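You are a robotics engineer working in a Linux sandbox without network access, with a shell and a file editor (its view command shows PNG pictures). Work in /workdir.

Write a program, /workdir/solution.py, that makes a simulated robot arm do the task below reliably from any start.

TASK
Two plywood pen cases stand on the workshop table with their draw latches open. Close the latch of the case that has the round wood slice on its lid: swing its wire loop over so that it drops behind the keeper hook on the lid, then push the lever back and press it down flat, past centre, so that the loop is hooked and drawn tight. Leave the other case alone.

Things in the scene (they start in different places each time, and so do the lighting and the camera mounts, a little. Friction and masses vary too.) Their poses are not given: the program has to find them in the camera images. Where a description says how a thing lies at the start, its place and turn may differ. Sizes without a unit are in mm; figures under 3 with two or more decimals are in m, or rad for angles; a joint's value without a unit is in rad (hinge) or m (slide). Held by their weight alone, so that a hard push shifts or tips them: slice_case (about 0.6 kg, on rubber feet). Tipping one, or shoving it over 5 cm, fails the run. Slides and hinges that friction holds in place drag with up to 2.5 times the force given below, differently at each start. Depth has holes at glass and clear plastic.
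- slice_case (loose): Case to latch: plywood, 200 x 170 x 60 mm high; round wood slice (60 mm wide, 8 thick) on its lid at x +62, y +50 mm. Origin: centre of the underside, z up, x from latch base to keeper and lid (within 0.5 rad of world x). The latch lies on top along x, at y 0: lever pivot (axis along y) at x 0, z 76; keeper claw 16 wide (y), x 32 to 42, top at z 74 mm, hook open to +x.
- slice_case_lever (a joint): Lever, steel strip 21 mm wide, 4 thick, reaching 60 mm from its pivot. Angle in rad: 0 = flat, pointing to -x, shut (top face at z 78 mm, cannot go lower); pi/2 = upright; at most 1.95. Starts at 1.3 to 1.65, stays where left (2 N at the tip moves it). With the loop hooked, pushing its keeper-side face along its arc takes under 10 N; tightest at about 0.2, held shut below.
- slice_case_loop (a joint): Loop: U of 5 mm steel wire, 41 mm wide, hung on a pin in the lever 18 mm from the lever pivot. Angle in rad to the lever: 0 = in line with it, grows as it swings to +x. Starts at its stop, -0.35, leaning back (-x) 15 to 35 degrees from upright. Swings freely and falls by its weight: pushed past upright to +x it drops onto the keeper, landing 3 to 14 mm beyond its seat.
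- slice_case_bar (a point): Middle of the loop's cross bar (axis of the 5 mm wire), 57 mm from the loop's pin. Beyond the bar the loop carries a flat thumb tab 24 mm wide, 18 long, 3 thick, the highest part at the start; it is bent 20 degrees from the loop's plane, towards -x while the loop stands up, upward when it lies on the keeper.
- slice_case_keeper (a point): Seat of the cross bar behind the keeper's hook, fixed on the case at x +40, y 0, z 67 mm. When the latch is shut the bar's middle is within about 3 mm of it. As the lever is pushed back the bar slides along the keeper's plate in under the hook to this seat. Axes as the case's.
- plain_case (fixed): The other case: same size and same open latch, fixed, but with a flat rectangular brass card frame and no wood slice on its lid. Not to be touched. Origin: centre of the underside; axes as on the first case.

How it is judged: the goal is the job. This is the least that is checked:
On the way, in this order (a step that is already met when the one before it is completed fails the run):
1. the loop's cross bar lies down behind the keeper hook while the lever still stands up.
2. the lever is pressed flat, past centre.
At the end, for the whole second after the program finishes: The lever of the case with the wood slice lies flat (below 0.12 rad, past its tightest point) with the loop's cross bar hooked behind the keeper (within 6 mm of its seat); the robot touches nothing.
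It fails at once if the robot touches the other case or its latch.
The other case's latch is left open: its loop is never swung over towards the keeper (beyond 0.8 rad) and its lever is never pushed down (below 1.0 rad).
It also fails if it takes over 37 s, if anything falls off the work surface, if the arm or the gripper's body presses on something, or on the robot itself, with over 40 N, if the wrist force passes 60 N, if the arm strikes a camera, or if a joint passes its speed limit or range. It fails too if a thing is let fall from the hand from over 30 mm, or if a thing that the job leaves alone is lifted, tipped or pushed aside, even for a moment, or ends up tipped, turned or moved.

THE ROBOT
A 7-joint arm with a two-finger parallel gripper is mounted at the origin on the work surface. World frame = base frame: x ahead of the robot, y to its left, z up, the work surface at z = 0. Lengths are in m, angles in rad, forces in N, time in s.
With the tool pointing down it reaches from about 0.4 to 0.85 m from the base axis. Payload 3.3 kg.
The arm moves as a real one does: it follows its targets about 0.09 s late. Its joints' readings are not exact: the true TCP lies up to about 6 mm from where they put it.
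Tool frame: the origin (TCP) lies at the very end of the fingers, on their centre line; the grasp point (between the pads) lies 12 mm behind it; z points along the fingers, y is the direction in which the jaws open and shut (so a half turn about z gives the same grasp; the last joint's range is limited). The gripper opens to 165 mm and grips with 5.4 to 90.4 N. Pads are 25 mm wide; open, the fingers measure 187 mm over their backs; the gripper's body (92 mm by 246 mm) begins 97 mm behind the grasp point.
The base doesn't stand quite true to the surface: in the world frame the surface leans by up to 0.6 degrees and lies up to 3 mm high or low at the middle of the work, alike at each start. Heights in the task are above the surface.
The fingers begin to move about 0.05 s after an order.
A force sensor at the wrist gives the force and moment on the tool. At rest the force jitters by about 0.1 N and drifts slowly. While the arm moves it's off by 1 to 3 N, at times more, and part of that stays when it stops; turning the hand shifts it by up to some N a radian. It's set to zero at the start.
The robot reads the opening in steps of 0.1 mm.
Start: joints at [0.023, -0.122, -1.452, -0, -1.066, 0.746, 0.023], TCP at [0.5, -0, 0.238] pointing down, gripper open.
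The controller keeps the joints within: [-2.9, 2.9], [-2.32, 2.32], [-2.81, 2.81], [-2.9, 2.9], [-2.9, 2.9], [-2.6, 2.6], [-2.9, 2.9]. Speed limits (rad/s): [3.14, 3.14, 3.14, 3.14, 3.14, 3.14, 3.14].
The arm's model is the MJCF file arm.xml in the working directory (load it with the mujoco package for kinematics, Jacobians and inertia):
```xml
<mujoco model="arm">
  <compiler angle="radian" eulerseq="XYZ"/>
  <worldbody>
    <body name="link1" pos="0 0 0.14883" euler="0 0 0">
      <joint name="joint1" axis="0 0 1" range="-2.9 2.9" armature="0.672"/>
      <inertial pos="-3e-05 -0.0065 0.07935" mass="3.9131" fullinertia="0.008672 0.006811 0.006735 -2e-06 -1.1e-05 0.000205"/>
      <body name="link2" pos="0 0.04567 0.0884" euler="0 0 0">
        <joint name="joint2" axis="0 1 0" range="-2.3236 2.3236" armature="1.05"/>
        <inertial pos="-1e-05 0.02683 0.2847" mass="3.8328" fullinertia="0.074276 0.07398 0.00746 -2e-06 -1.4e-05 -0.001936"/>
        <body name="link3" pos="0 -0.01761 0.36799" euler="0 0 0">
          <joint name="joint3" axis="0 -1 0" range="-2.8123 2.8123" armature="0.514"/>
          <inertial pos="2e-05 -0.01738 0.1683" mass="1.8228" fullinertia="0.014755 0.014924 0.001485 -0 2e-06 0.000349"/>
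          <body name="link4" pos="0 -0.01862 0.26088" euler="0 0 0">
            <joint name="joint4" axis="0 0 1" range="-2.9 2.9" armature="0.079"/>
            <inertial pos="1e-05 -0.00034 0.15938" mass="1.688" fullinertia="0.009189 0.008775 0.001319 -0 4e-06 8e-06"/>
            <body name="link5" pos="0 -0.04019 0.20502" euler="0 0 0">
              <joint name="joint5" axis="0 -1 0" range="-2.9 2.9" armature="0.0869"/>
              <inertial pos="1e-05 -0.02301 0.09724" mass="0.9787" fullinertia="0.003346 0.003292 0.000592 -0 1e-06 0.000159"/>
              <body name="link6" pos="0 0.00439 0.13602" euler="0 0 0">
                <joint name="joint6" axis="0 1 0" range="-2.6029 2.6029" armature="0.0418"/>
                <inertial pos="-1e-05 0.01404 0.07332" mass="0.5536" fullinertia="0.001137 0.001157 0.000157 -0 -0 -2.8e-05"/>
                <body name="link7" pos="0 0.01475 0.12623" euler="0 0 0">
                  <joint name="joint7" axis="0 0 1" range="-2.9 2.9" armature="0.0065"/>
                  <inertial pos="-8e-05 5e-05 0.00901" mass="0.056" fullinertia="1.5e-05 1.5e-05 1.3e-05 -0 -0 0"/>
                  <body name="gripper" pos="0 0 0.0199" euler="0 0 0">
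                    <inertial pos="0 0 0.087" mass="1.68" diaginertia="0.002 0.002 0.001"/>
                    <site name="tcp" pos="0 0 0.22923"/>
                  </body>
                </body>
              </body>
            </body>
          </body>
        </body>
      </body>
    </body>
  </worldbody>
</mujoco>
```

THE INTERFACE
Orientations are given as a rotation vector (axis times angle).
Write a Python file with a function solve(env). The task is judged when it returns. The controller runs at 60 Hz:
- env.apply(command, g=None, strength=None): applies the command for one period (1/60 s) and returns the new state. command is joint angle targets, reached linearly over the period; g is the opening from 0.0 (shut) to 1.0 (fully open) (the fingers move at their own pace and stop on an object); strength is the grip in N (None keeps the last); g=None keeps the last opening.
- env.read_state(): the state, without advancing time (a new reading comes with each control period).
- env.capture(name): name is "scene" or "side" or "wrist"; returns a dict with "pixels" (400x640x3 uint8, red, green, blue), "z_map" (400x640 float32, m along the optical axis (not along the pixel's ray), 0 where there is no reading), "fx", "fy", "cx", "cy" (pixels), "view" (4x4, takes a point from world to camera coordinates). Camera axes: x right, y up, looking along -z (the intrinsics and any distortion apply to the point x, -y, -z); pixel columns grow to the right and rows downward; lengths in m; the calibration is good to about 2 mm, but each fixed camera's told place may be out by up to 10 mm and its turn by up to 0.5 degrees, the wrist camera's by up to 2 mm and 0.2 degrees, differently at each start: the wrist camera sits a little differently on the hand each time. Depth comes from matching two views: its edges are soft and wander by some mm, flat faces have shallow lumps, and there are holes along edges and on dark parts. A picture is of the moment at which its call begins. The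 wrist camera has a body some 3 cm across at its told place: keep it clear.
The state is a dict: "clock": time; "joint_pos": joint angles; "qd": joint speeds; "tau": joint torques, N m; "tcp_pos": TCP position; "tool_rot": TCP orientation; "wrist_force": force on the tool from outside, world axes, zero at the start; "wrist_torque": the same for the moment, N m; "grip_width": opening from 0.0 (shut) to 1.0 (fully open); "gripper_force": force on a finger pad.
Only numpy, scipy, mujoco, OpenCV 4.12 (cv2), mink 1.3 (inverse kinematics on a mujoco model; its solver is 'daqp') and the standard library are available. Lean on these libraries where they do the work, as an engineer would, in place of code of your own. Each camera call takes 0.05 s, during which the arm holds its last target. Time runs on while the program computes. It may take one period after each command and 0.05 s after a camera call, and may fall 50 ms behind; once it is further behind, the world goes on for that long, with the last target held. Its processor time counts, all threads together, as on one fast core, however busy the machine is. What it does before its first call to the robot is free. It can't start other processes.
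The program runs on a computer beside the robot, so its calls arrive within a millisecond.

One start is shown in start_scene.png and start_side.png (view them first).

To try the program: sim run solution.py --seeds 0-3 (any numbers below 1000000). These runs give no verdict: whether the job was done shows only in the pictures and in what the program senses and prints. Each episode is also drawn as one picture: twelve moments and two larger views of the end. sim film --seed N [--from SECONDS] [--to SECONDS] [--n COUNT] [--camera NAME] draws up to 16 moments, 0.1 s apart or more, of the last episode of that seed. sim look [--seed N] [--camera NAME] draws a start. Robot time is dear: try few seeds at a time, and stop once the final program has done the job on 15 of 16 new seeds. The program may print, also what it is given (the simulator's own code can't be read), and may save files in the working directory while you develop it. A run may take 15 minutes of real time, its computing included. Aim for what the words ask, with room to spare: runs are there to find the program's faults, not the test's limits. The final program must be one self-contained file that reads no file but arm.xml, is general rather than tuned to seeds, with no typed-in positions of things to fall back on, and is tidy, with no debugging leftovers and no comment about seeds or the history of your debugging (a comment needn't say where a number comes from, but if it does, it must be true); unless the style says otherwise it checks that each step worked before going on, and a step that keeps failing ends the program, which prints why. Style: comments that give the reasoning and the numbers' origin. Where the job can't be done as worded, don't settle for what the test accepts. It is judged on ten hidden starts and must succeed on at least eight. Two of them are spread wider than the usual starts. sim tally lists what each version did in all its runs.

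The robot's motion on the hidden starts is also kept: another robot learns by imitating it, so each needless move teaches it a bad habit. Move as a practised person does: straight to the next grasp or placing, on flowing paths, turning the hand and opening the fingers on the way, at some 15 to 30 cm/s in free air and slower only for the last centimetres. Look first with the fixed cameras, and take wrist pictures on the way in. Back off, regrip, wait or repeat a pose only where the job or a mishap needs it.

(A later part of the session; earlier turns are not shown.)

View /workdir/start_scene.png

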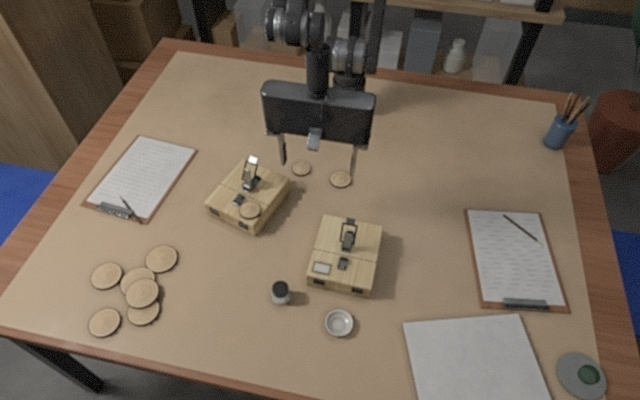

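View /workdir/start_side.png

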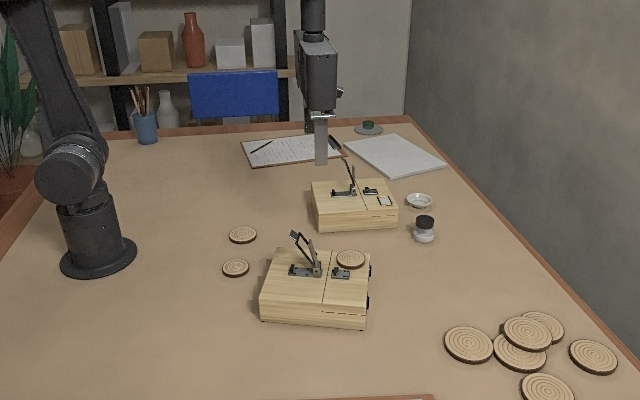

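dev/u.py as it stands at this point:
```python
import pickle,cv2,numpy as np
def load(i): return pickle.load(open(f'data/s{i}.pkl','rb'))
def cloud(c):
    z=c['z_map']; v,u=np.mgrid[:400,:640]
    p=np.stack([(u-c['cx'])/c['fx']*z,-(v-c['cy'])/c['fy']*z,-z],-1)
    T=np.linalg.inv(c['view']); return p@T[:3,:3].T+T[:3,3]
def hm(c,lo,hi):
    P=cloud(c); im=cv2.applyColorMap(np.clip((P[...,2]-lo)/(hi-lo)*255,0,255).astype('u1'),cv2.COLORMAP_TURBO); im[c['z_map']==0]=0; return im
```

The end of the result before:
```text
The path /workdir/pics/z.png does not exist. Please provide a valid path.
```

```bash
cd /workdir; echo $PYTHONPATH; cat > dev/v1.py <<'E'
from u import *
d=load(7)
print(d['scene'].keys())
rows=[]
for n,(x,y) in (('scene',(190,150)),('side',(230,140)),('wrist',(330,40))):
  c=d[n]; h=200 if n=='wrist' else 160
  f=lambda im:cv2.resize(im[y:y+h,x:x+220],None,fx=3,fy=3,interpolation=cv2.INTER_CUBIC)
  rows.append(np.hstack([f(c['pixels'][...,::-1]),f(hm(c,-.01,.17)),f(hm(c,.045,.08))]))
cv2.imwrite('pics/d.png',np.vstack(rows))
c=load(5)['side'];cv2.imwrite('pics/z.png',np.hstack([cv2.resize(c['pixels'][230:310,260:360,::-1],None,fx=9,fy=9,interpolation=cv2.INTER_CUBIC),cv2.resize(hm(load(7)['wrist'],0,.4),None,fx=1.8,fy=1.8)]))
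E
python dev/v1.py
```

View /workdir/pics/d.png

View /workdir/pics/z.png

```text
dict_keys(['pixels', 'z_map', 'fx', 'fy', 'cx', 'cy', 'view'])
```

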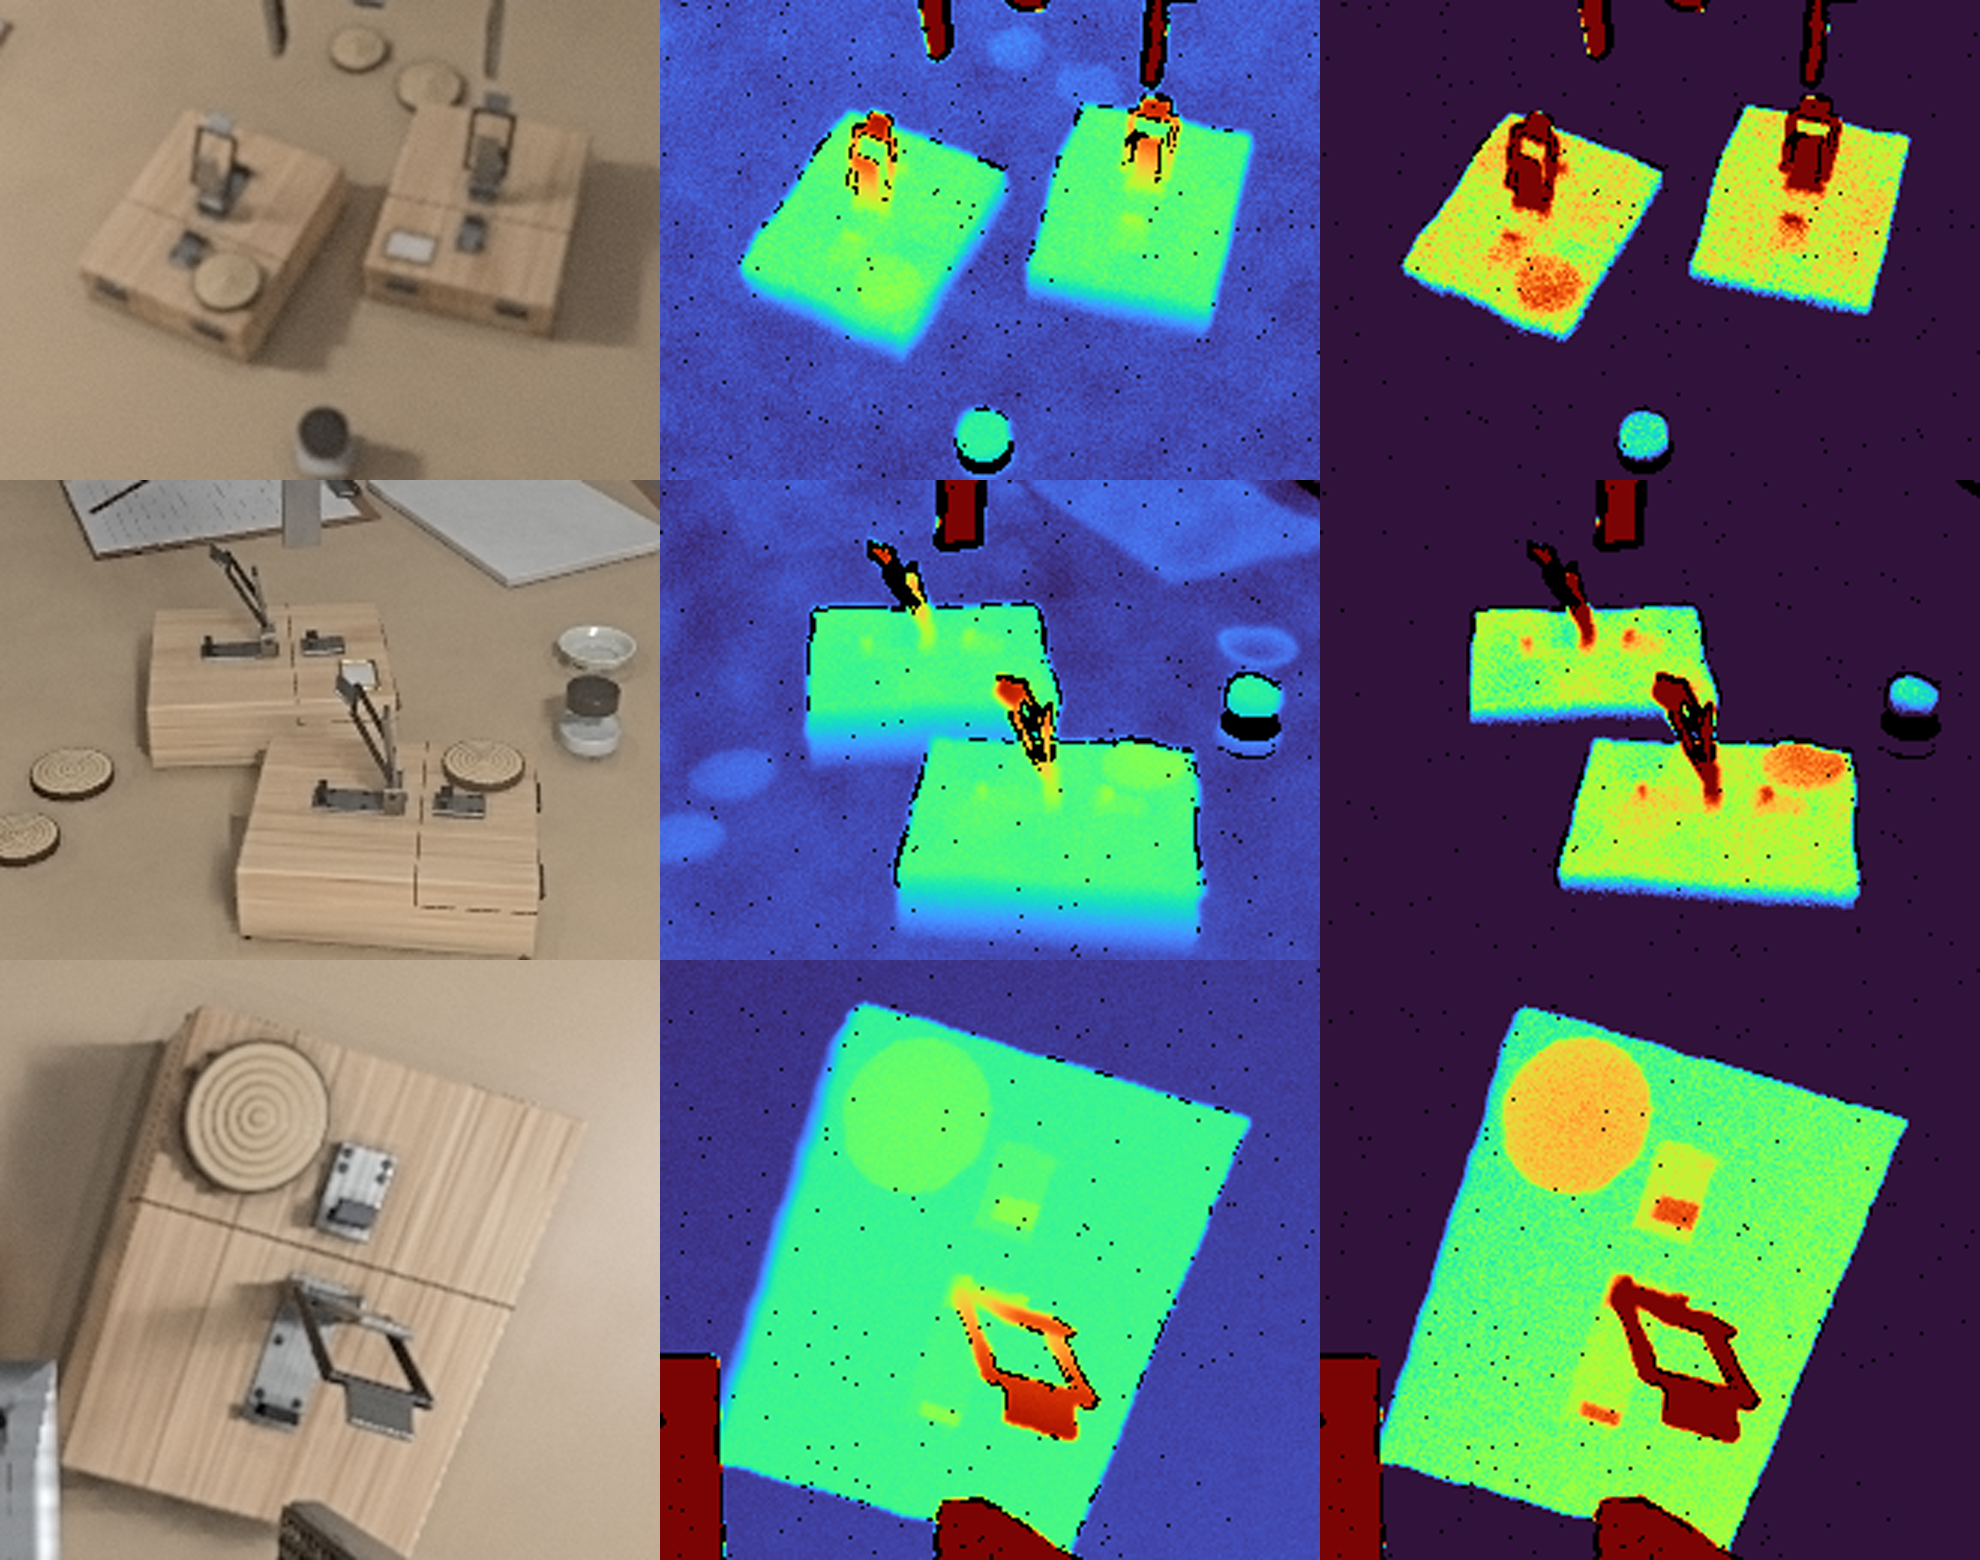

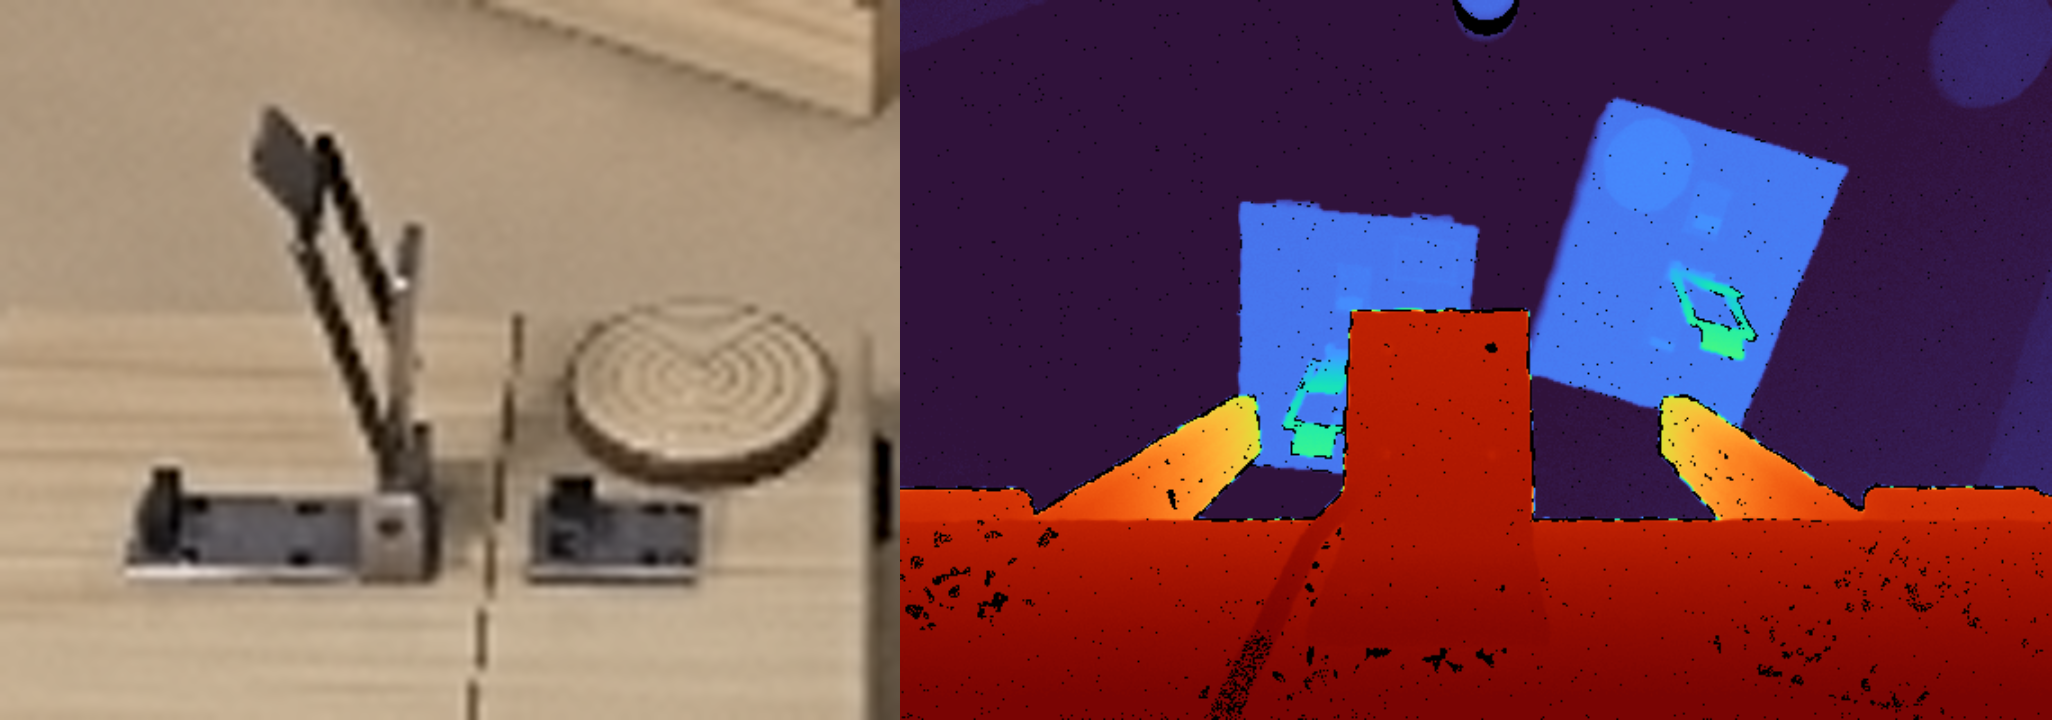

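```bash
cd /workdir; cat > dev/p1.py <<'E'
"""Close the draw latch of the pen case that carries the wood slice.

The shut fingers are used as one fingertip, in one stroke in the latch's plane:
come down behind the loop, carry its tab up and over until the loop drops on the
keeper, pass over the lever, turn back, and roll the lever down until it is flat.

Units are m, rad, N and s. "Case frame" is the frame of the task description:
origin under the case's centre, x towards the keeper, z up.
"""
from dataclasses import dataclass

import cv2
import mink
import mujoco
import numpy as np
from scipy.interpolate import CubicSpline
from scipy.optimize import least_squares
from scipy.spatial.transform import Rotation

# Geometry, from the task description. Pairs are (x, z) in the case frame unless noted.
CASE_HALF = np.array([0.100, 0.085])      # (x, y)
LID_Z = 0.060
SLICE_XY = np.array([0.062, 0.050])       # (x, y)
SLICE_RADIUS, SLICE_THICKNESS = 0.030, 0.008
PIVOT = np.array([0.0, 0.076])
SEAT = np.array([0.040, 0.067])
LEVER_LENGTH, LEVER_HALF_THICKNESS = 0.060, 0.002
PIN_RADIUS, LOOP_LENGTH, LOOP_STOP = 0.018, 0.057, -0.35
TAB_LENGTH, TAB_BEND = 0.018, np.radians(20)
FINGER_HALF = 0.0125                      # half a pad's width; lies along the case's x
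PERIOD = 1 / 60


class StepFailed(Exception):
    """A step did not work; the message says why."""


# ---------------------------------------------------------------- latch geometry

def ray(angle):
    """Unit (x, z) vector for a latch angle: 0 points to -x, pi/2 up."""
    return np.array([-np.cos(angle), np.sin(angle)])


def open_latch(lever):
    """(x, z) of the lever's tip and of the loop's pin, bar and tab end, loop at its stop."""
    pin = PIVOT + PIN_RADIUS * ray(lever)
    bar = pin + LOOP_LENGTH * ray(lever + LOOP_STOP)
    tab = bar + TAB_LENGTH * ray(lever + LOOP_STOP - TAB_BEND)
    return PIVOT + LEVER_LENGTH * ray(lever), pin, bar, tab


@dataclass
class Case:
    """Pose of a case in the world. The surface's lean (0.6 degrees) is under 1 mm over the latch."""
    origin: np.ndarray
    yaw: float

    @property
    def axes(self):
        return Rotation.from_euler("z", self.yaw).as_matrix()

    def to_world(self, points):
        return np.asarray(points) @ self.axes.T + self.origin

    def to_local(self, points):
        return (np.asarray(points) - self.origin) @ self.axes


# -------------------------------------------------------------------- perception

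def world_points(shot, rows=slice(None), cols=slice(None)):
    """World point for each pixel of a window of the picture; NaN where depth has a hole."""
    height, width = shot["z_map"].shape
    depth = shot["z_map"][rows, cols]
    depth = np.where(depth > 0, depth, np.nan)
    right = (np.arange(width)[cols] - shot["cx"]) / shot["fx"]
    down = (np.arange(height)[rows, None] - shot["cy"]) / shot["fy"]
    pose = np.linalg.inv(shot["view"])
    return np.dstack([right * depth, -down * depth, -depth]) @ pose[:3, :3].T + pose[:3, 3]


def case_points(shot, case):
    """Case-frame points of just the window that shows the case, which saves computing time."""
    hx, hy = CASE_HALF + 0.025
    box = [(x, y, z) for x in (-hx, hx) for y in (-hy, hy) for z in (0.0, LID_Z)]
    box += [(x, y, 0.18) for x in (-0.07, 0.03) for y in (-0.04, 0.04)]    # standing loop
    cam = case.to_world(box) @ shot["view"][:3, :3].T + shot["view"][:3, 3]
    cols = np.maximum(shot["cx"] - shot["fx"] * cam[:, 0] / cam[:, 2], 0).astype(int)
    rows = np.maximum(shot["cy"] + shot["fy"] * cam[:, 1] / cam[:, 2], 0).astype(int)
    return case.to_local(world_points(shot, slice(rows.min(), rows.max() + 1),
                                      slice(cols.min(), cols.max() + 1)))


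def fit_plane(points, bands):
    """(a, b, c) of the near-level plane z = ax + by + c, refitted within narrowing bands."""
    design = np.column_stack([points[:, :2], np.ones(len(points))])
    plane = np.array([0.0, 0.0, np.median(points[:, 2])])
    for band in bands:
        near = np.abs(design @ plane - points[:, 2]) < band
        plane = np.linalg.lstsq(design[near], points[near, 2], rcond=None)[0]
    return plane


def height_over(plane, points):
    return points[..., 2] - points[..., :2] @ plane[:2] - plane[2]


def lid_plane(points):
    """Plane of the lid among case-frame points, or None if too little of it shows."""
    on_lid = ((np.abs(points[..., :2]) < CASE_HALF - 0.008).all(-1)
              & (np.abs(points[..., 2] - LID_Z) < 0.025))
    if on_lid.sum() < 200:
        return None
    # The last band is half the slice's thickness, so the slice does not tilt the fit.
    return fit_plane(points[on_lid][::1 + on_lid.sum() // 3000], (0.006, 0.004))


def find_cases(shot):
    """Rough poses of the two cases: the best lid-sized patches at lid height in a top view."""
    points = world_points(shot).reshape(-1, 3)
    cell, size, corner = 0.005, 240, np.array([0.0, -0.6])    # 1.2 m square over the reach
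    index = np.floor((points[:, :2] - corner) / cell)
    inside = ((index >= 0) & (index < size)).all(1) & (np.abs(points[:, 2]) < 0.1)
    points, index = points[inside], index[inside].astype(int)
    # Heights are taken from the table as seen, which cancels the camera's own height error.
    height = height_over(fit_plane(points[::20], (0.015, 0.006)), points)
    # Lid height votes for a case and bare table against; what is hidden does not vote.
    votes = np.zeros((size, size), np.float32)
    for vote, chosen in ((-1, height < 0.02), (1, np.abs(height - LID_Z) < 0.016)):
        votes[index[chosen, 1], index[chosen, 0]] = vote

    lid_cells = tuple(int(n) | 1 for n in np.round(2 * CASE_HALF / cell))
    peaks = []
    for yaw in np.arange(-0.75, 0.76, 0.075):    # stated 0.5 rad, with half as much to spare
        turn = cv2.getRotationMatrix2D((size / 2, size / 2), np.degrees(yaw), 1)
        back = cv2.invertAffineTransform(turn)
        scores = cv2.blur(cv2.warpAffine(votes, turn, (size, size)), lid_cells)
        for _ in range(2):
            _, score, _, at = cv2.minMaxLoc(scores)
            peaks.append((score, corner + (back @ (*at, 1) + 0.5) * cell, yaw))
            cv2.circle(scores, at, lid_cells[1] - 2, 0, -1)
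    cases = []
    for score, xy, yaw in sorted(peaks, key=lambda peak: -peak[0]):
        # Two cases cannot be nearer than their 170 mm width.
        if score > 0.4 and all(np.linalg.norm(xy - c.origin[:2]) > 0.16 for c in cases):
            cases.append(Case(np.append(xy, 0.0), yaw))
    return cases[:2]


def refine_case(shot, case):
    """Fit the lid's outline and height, from a pose good to 2 cm. None if it does not fit."""
    points = case_points(shot, case)
    plane = lid_plane(points)
    if plane is None:
        return None
    height = height_over(plane, points)
    # The true outline is where the lid borders on something lower. Where it borders on
    # something higher (the hand, the loop) it is merely hidden.
    lid = (np.abs(height) < 0.006).astype(np.uint8)
    near_drop = cv2.dilate((height < -0.008).astype(np.uint8), np.ones((5, 5), np.uint8))
    border = lid & ~cv2.erode(lid, cv2.getStructuringElement(cv2.MORPH_CROSS, (3, 3)))
    outline = points[(border & near_drop) > 0][:, :2]

    def distances(fit):
        x, y, yaw, swell = fit    # soft depth edges make the lid look larger or smaller
        c, s = np.cos(yaw), np.sin(yaw)
        return (np.abs((outline - (x, y)) @ [[c, -s], [s, c]]) - CASE_HALF).max(1) - swell

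    fit = np.zeros(4)
    for gate in (0.025, 0.006):
        outline = outline[np.abs(distances(fit)) < gate]
        if len(outline) < 50:
            return None
        # The extra residual holds the swell near zero when opposite edges are not both seen.
        fit = least_squares(lambda f: np.append(distances(f), 3 * f[3]), fit, loss="soft_l1",
                            f_scale=0.001, x_scale=(1, 1, 10, 1), ftol=1e-3, max_nfev=15).x
    return Case(case.to_world((*fit[:2], plane @ (*fit[:2], 1) - LID_Z)), case.yaw + fit[2])


def levelled_points(shot, case):
    """Case-frame points as a list, with z measured from the lid as this picture shows it."""
    points = case_points(shot, case).reshape(-1, 3)
    points = points[np.isfinite(points[:, 2])]
    plane = lid_plane(points)
    if plane is None:
        raise StepFailed("the case is not in view where it was found")
    points[:, 2] = LID_Z + height_over(plane, points)
    return points


def slice_rise(points):
    """Height of the slice's place over the lid around it (8 mm with the slice), or None."""
    radius = np.linalg.norm(points[:, :2] - SLICE_XY, axis=1)
    on_lid = ((np.abs(points[:, :2]) < CASE_HALF - 0.005).all(1)
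              & (np.abs(points[:, 2] - LID_Z) < 0.02))
    disc = on_lid & (radius < SLICE_RADIUS - 0.007)
    around = on_lid & (radius > SLICE_RADIUS + 0.005) & (radius < SLICE_RADIUS + 0.045)
    if min(disc.sum(), around.sum()) < 25:
        return None
    return np.median(points[disc, 2]) - np.median(points[around, 2])


def segment_distance(xz, start, end):
    along = np.clip((xz - start) @ (end - start) / np.sum((end - start) ** 2), 0, 1)
    return np.linalg.norm(xz - start - along[:, None] * (end - start), axis=1)


def lever_angle(points):
    """Lever angle at which the open latch's side profile best fits the points, or None."""
    x, y, z = points.T
    xz = points[(np.abs(x) < 0.08) & (np.abs(y) < 0.025) & (z > 0.1) & (z < 0.178)][:, ::2]
    if len(xz) < 15:
        return None
    xz = xz[::1 + len(xz) // 300]

    def misfit(lever):
        tip, pin, bar, tab = open_latch(lever)
        gaps = [segment_distance(xz, *part) for part in ((PIVOT, tip), (pin, bar), (bar, tab))]
        return np.mean(np.minimum(np.min(gaps, axis=0), 0.008) ** 2)    # cap: stray edge points

    return min(np.arange(1.1, 1.95, 0.02), key=misfit)
E
cat > dev/t1.py <<'E'
from u import load,cloud
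from p1 import *
import time
np.set_printoptions(precision=1,suppress=True)
for i in range(12):
    d=load(i); t=time.process_time(); cs=find_cases(d['scene']); print(i,'t',round(time.process_time()-t,3))
    for c in cs:
        print('  rough',c.origin*1e3,round(c.yaw,3))
        for n in('scene','side','wrist'):
            t=time.process_time(); r=refine_case(d[n],c)
            if r is None: print('    ',n,None); continue
            p=levelled_points(d[n],r); s=slice_rise(p); l=lever_angle(p)
            print('    ',n,r.origin*1e3,round(r.yaw,3),'rise',s and round(s*1e3,1),'lever',l and round(l,2),'t',round(time.process_time()-t,3))
d=load(0);P=cloud(d['wrist'])[d['wrist']['z_map']>0]-d['state']['tcp_pos']
for z in range(-6,110,6):
  for sg in (1,-1):
    q=P[(abs(P[:,2]*1e3-z)<3)&(sg*P[:,1]>.06)&(abs(P[:,1])<.13)&(abs(P[:,0])<.04)]*1e3
    if len(q)>3: print(z,len(q),np.percentile(q[:,0],[2,98]),np.percentile(q[:,1],[2,98]),end=' | ')
  print()
E
python dev/t1.py
```

```text
0 t 0.06
  rough [590.7 211.6   0. ] -0.525
     scene [594.8 213.   13.8] -0.478 rise 8.0 lever 1.6 t 0.015
     side [593.  204.1   1.1] -0.467 rise 5.4 lever None t 0.007
     wrist [590.9 205.9  -1.1] -0.483 rise 8.6 lever 1.64 t 0.028
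  rough [ 488. -101.    0.] 0.3
     scene [490.4 -98.4  12.8] 0.298 rise -1.2 lever 1.52 t 0.012
     side [ 488.5 -106.3    0.6] 0.311 rise -1.5 lever 1.78 t 0.013
     wrist [ 487.7 -104.9    1.8] 0.306 rise -0.2 lever 1.6 t 0.023
1 t 0.032
  rough [468.4 321.    0. ] 0.15
     scene [473.8 319.7  -2.8] 0.155 rise -0.7 lever 1.54 t 0.013
     side [468.2 318.5  -8.4] 0.146 rise -1.5 lever 1.68 t 0.01
     wrist [459.1 316.4  -2.6] 0.163 rise -0.2 lever 1.6 t 0.02
  rough [ 437.2 -149.5    0. ] 0.45
     scene [ 442.5 -152.8   -2.6] 0.46 rise 7.3 lever 1.24 t 0.011
     side [ 434.6 -157.7   -5. ] 0.447 rise 8.2 lever 1.36 t 0.014
     wrist [ 428.8 -155.9    2.4] 0.452 rise 8.6 lever 1.1 t 0.021
2 t 0.03
  rough [607.8 220.7   0. ] -0.375
     scene [612.8 220.9  -0.8] -0.409 rise 8.2 lever 1.52 t 0.014
     side [617.2 211.3   4.8] -0.389 rise 5.1 lever None t 0.008
     wrist [605.9 204.5  -3.3] -0.412 rise 8.6 lever 1.54 t 0.025
  rough [ 587.1 -178.8    0. ] -0.45
     scene [ 594.3 -176.    -3.4] -0.453 rise -0.5 lever 1.46 t 0.01
     side [ 596.7 -185.2    4.1] -0.444 rise -0.6 lever 1.46 t 0.012
     wrist [ 584.8 -192.     1. ] -0.456 rise -0.2 lever 1.5 t 0.021
3 t 0.028
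  rough [557.2 213.6   0. ] -0.525
     scene [563.3 215.9  -2.3] -0.51 rise 0.1 lever 1.38 t 0.013
     side [564.  215.   -9.7] -0.5 rise -0.4 lever 1.32 t 0.01
     wrist [553.8 212.8  -2. ] -0.511 rise -0.3 lever 1.44 t 0.024
  rough [ 433.9 -155.6    0. ] 0.075
     scene [ 437.5 -152.9    1.1] 0.09 rise 8.2 lever 1.26 t 0.011
     side [ 433.7 -152.8   -4.2] 0.076 rise 6.9 lever 1.34 t 0.013
     wrist [ 427.  -155.1    2.9] 0.085 rise 8.8 lever 1.34 t 0.017
4 t 0.027
  rough [535.  281.6   0. ] -0.375
     scene [538.1 282.7  11.6] -0.415 rise 6.9 lever 1.46 t 0.012
     side [532.8 275.1   2.7] -0.401 rise 6.9 lever 1.32 t 0.009
     wrist [534.5 279.4  -5.9] -0.42 rise 8.6 lever 1.5 t 0.02
  rough [ 518.7 -251.3    0. ] -0.45
     scene [ 523.1 -251.1   12.5] -0.429 rise 0.4 lever 1.56 t 0.012
     side [ 516.6 -259.7    1.7] -0.428 rise -0.6 lever 1.58 t 0.014
     wrist [ 517.2 -256.6   -1. ] -0.436 rise -0.2 lever 1.62 t 0.024
5 t 0.028
  rough [564.3 122.8   0. ] -0.675
     scene [568.3 122.3   4.5] -0.699 rise -0.5 lever 1.52 t 0.012
     side [557.4 121.4   8.3] -0.703 rise -2.4 lever 1.44 t 0.011
     wrist [561.3 122.   -2.9] -0.707 rise -0.2 lever 1.54 t 0.024
  rough [ 435.  -236.2    0. ] -0.225
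     scene [ 439.  -234.4    8.9] -0.214 rise 7.2 lever 1.58 t 0.011
     side [ 429.5 -234.7    8.4] -0.213 rise 9.5 lever 1.62 t 0.014
     wrist [ 429.1 -233.     2.6] -0.217 rise 8.2 lever 1.68 t 0.02
6 t 0.029
  rough [586.2 -81.5   0. ] -0.075
     scene [589.1 -78.7   2.2] -0.056 rise -0.7 lever 1.26 t 0.012
     side [582.4 -76.6   4.6] -0.067 rise -1.6 lever 1.28 t 0.012
     wrist [574.8 -83.    0.1] -0.064 rise -0.3 lever 1.34 t 0.021
  rough [539.7 189.    0. ] -0.15
     scene [544.6 191.5   1.3] -0.108 rise 8.8 lever 1.28 t 0.012
     side [539.  189.5   3.6] -0.138 rise 4.8 lever None t 0.008
     wrist [530.9 186.   -1.2] -0.127 rise 8.5 lever 1.36 t 0.022
7 t 0.032
  rough [ 545.7 -147.4    0. ] -0.3
     scene [ 549.6 -146.4    5.6] -0.271 rise 6.6 lever 1.46 t 0.014
     side [ 547.8 -152.2    3.5] -0.276 rise 7.0 lever 1.46 t 0.013
     wrist [ 549.9 -156.9    0.5] -0.276 rise 8.8 lever 1.48 t 0.024
  rough [493.8  90.9   0. ] -0.075
     scene [496.6  93.1   5.2] -0.096 rise -0.3 lever 1.34 t 0.012
     side [490.4  87.8   2.1] -0.109 rise -1.9 lever 1.4 t 0.01
     wrist [494.2  82.8  -1.6] -0.1 rise -0.1 lever 1.42 t 0.017
8 t 0.028
  rough [564.  194.7   0. ] 0.3
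     scene [568.5 193.   -5.3] 0.292 rise 7.5 lever 1.4 t 0.013
     side [553.1 187.7  -5.8] 0.279 rise 7.8 lever None t 0.008
     wrist [550.4 192.9  -3.1] 0.285 rise 8.5 lever 1.48 t 0.024
  rough [ 647.6 -105.6    0. ] -0.3
     scene [ 651.4 -101.7   -3.2] -0.318 rise 0.4 lever 1.34 t 0.011
     side [ 638.8 -107.8   -3.9] -0.334 rise 0.4 lever 1.34 t 0.011
     wrist [ 633.2 -102.2   -1.1] -0.332 rise -0.3 lever 1.4 t 0.02
9 t 0.028
  rough [ 589.5 -158.5    0. ] 0.3
     scene [ 593.5 -154.2   -1.8] 0.278 rise 7.1 lever 1.42 t 0.012
     side [ 586.3 -157.5   -0.6] 0.291 rise 7.9 lever 1.52 t 0.013
     wrist [ 590.4 -164.3    0.6] 0.274 rise 8.6 lever 1.48 t 0.022
  rough [507.5  67.5   0. ] -0.0
     scene [512.1  69.7  -1.7] -0.033 rise -0.9 lever 1.4 t 0.011
     side [504.4  62.9  -0.3] -0.032 rise -1.2 lever 1.46 t 0.011
     wrist [509.3  57.1  -1.4] -0.035 rise -0.1 lever 1.48 t 0.017
10 t 0.031
  rough [540.  257.3   0. ] -0.3
     scene [543.2 259.8   2.2] -0.347 rise 8.4 lever 1.58 t 0.012
     side [531.5 256.4  10.5] -0.347 rise 3.8 lever None t 0.007
     wrist [530.6 247.1  -3.3] -0.351 rise 8.5 lever 1.64 t 0.025
  rough [ 509.7 -153.1    0. ] 0.15
     scene [ 514.8 -147.2    1.5] 0.113 rise -1.5 lever 1.54 t 0.011
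     side [ 502.2 -151.1    8.3] 0.119 rise -0.7 lever 1.62 t 0.015
     wrist [ 501.8 -159.5   -0.1] 0.114 rise -0.3 lever 1.6 t 0.018
11 t 0.028
  rough [585.8  82.8   0. ] -0.45
     scene [591.7  83.1   3.3] -0.459 rise 8.0 lever 1.46 t 0.012
     side [591.8  86.8   9.9] -0.456 rise 9.7 lever 1.46 t 0.011
     wrist [586.9  85.2  -3.6] -0.476 rise 8.5 lever 1.52 t 0.021
  rough [ 451.7 -264.9    0. ] -0.3
     scene [ 453.9 -259.9    5.9] -0.261 rise 0.9 lever 1.42 t 0.011
     side [ 454.8 -258.9   10. ] -0.26 rise -1.6 lever 1.4 t 0.014
     wrist [ 447.3 -258.2    1.9] -0.274 rise -0.1 lever 1.44 t 0.024
-6 18 [-21.4   9.9] [ 85.6 106. ] | -6 14 [-18.1   7.8] [-120.2  -85.8] | 
0 22 [-26.  11.] [ 82.3 105. ] | 0 25 [-29.5  11.6] [-107.   -84.4] | 
6 89 [-15.9  12.3] [80.9 91.9] | 6 94 [-9.5 12.3] [-99.9 -83.1] | 
12 151 [-15.8  12.8] [80.7 94.3] | 12 137 [-14.2  12.5] [-110.6  -83. ] | 
18 168 [-12.8  13. ] [80.8 92.4] | 18 160 [-19.8  12.6] [-101.6  -82.8] | 
24 172 [-10.4  12.6] [80.8 95.4] | 24 179 [-23.   12.8] [-101.2  -82.9] | 
30 190 [-10.9  12.8] [80.7 94.2] | 30 192 [-16.4  12.7] [-97.4 -82.8] | 
36 225 [-11.5  12.6] [80.7 95. ] | 36 211 [-9.7 13. ] [-97.1 -82.9] | 
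42 232 [-11.5  12.9] [80.6 98.9] | 42 235 [-11.6  13. ] [-98.2 -82.9] | 
48 287 [-11.   13.1] [80.6 96.4] | 48 252 [-10.1  12.7] [-95.5 -82.9] | 
54 272 [-9.4 13.2] [80.8 91.5] | 54 279 [-10.1  12.9] [-98.1 -82.9] | 
60 361 [-8.6 13.1] [ 80.5 111.6] | 60 353 [-9.1 12.9] [-93.7 -83. ] | 
66 464 [-8.  13.1] [81.3 91.4] | 66 401 [-7.6 12.8] [-94.9 -83.7] | 
72 319 [-3.9 13.1] [82.9 99.9] | 72 307 [-4.3 13. ] [-99.1 -85.6] | 
78 330 [-1.2 13.1] [80.4 97.8] | 78 295 [-0.2 13.3] [-95.5 -80.8] | 
84 293 [ 2.5 13.1] [78.3 97.8] | 84 286 [ 1.9 13.1] [-99.6 -82.9] | 
90 271 [ 5.7 13.3] [76.7 99.2] | 90 262 [ 5.6 13.3] [-96.3 -82.7] | 
96 239 [ 8.4 18.3] [ 77.3 115.9] | 96 246 [ 8.7 18. ] [-108.3  -82.1] | 
102 131 [11.9 21.5] [ 71.2 113.7] | 102 117 [11.9 21.2] [-127.7  -81.1] | 
108 142 [15.4 24.3] [ 78.3 109.5] | 108 175 [14.8 24.3] [-122.   -74.5] |
```

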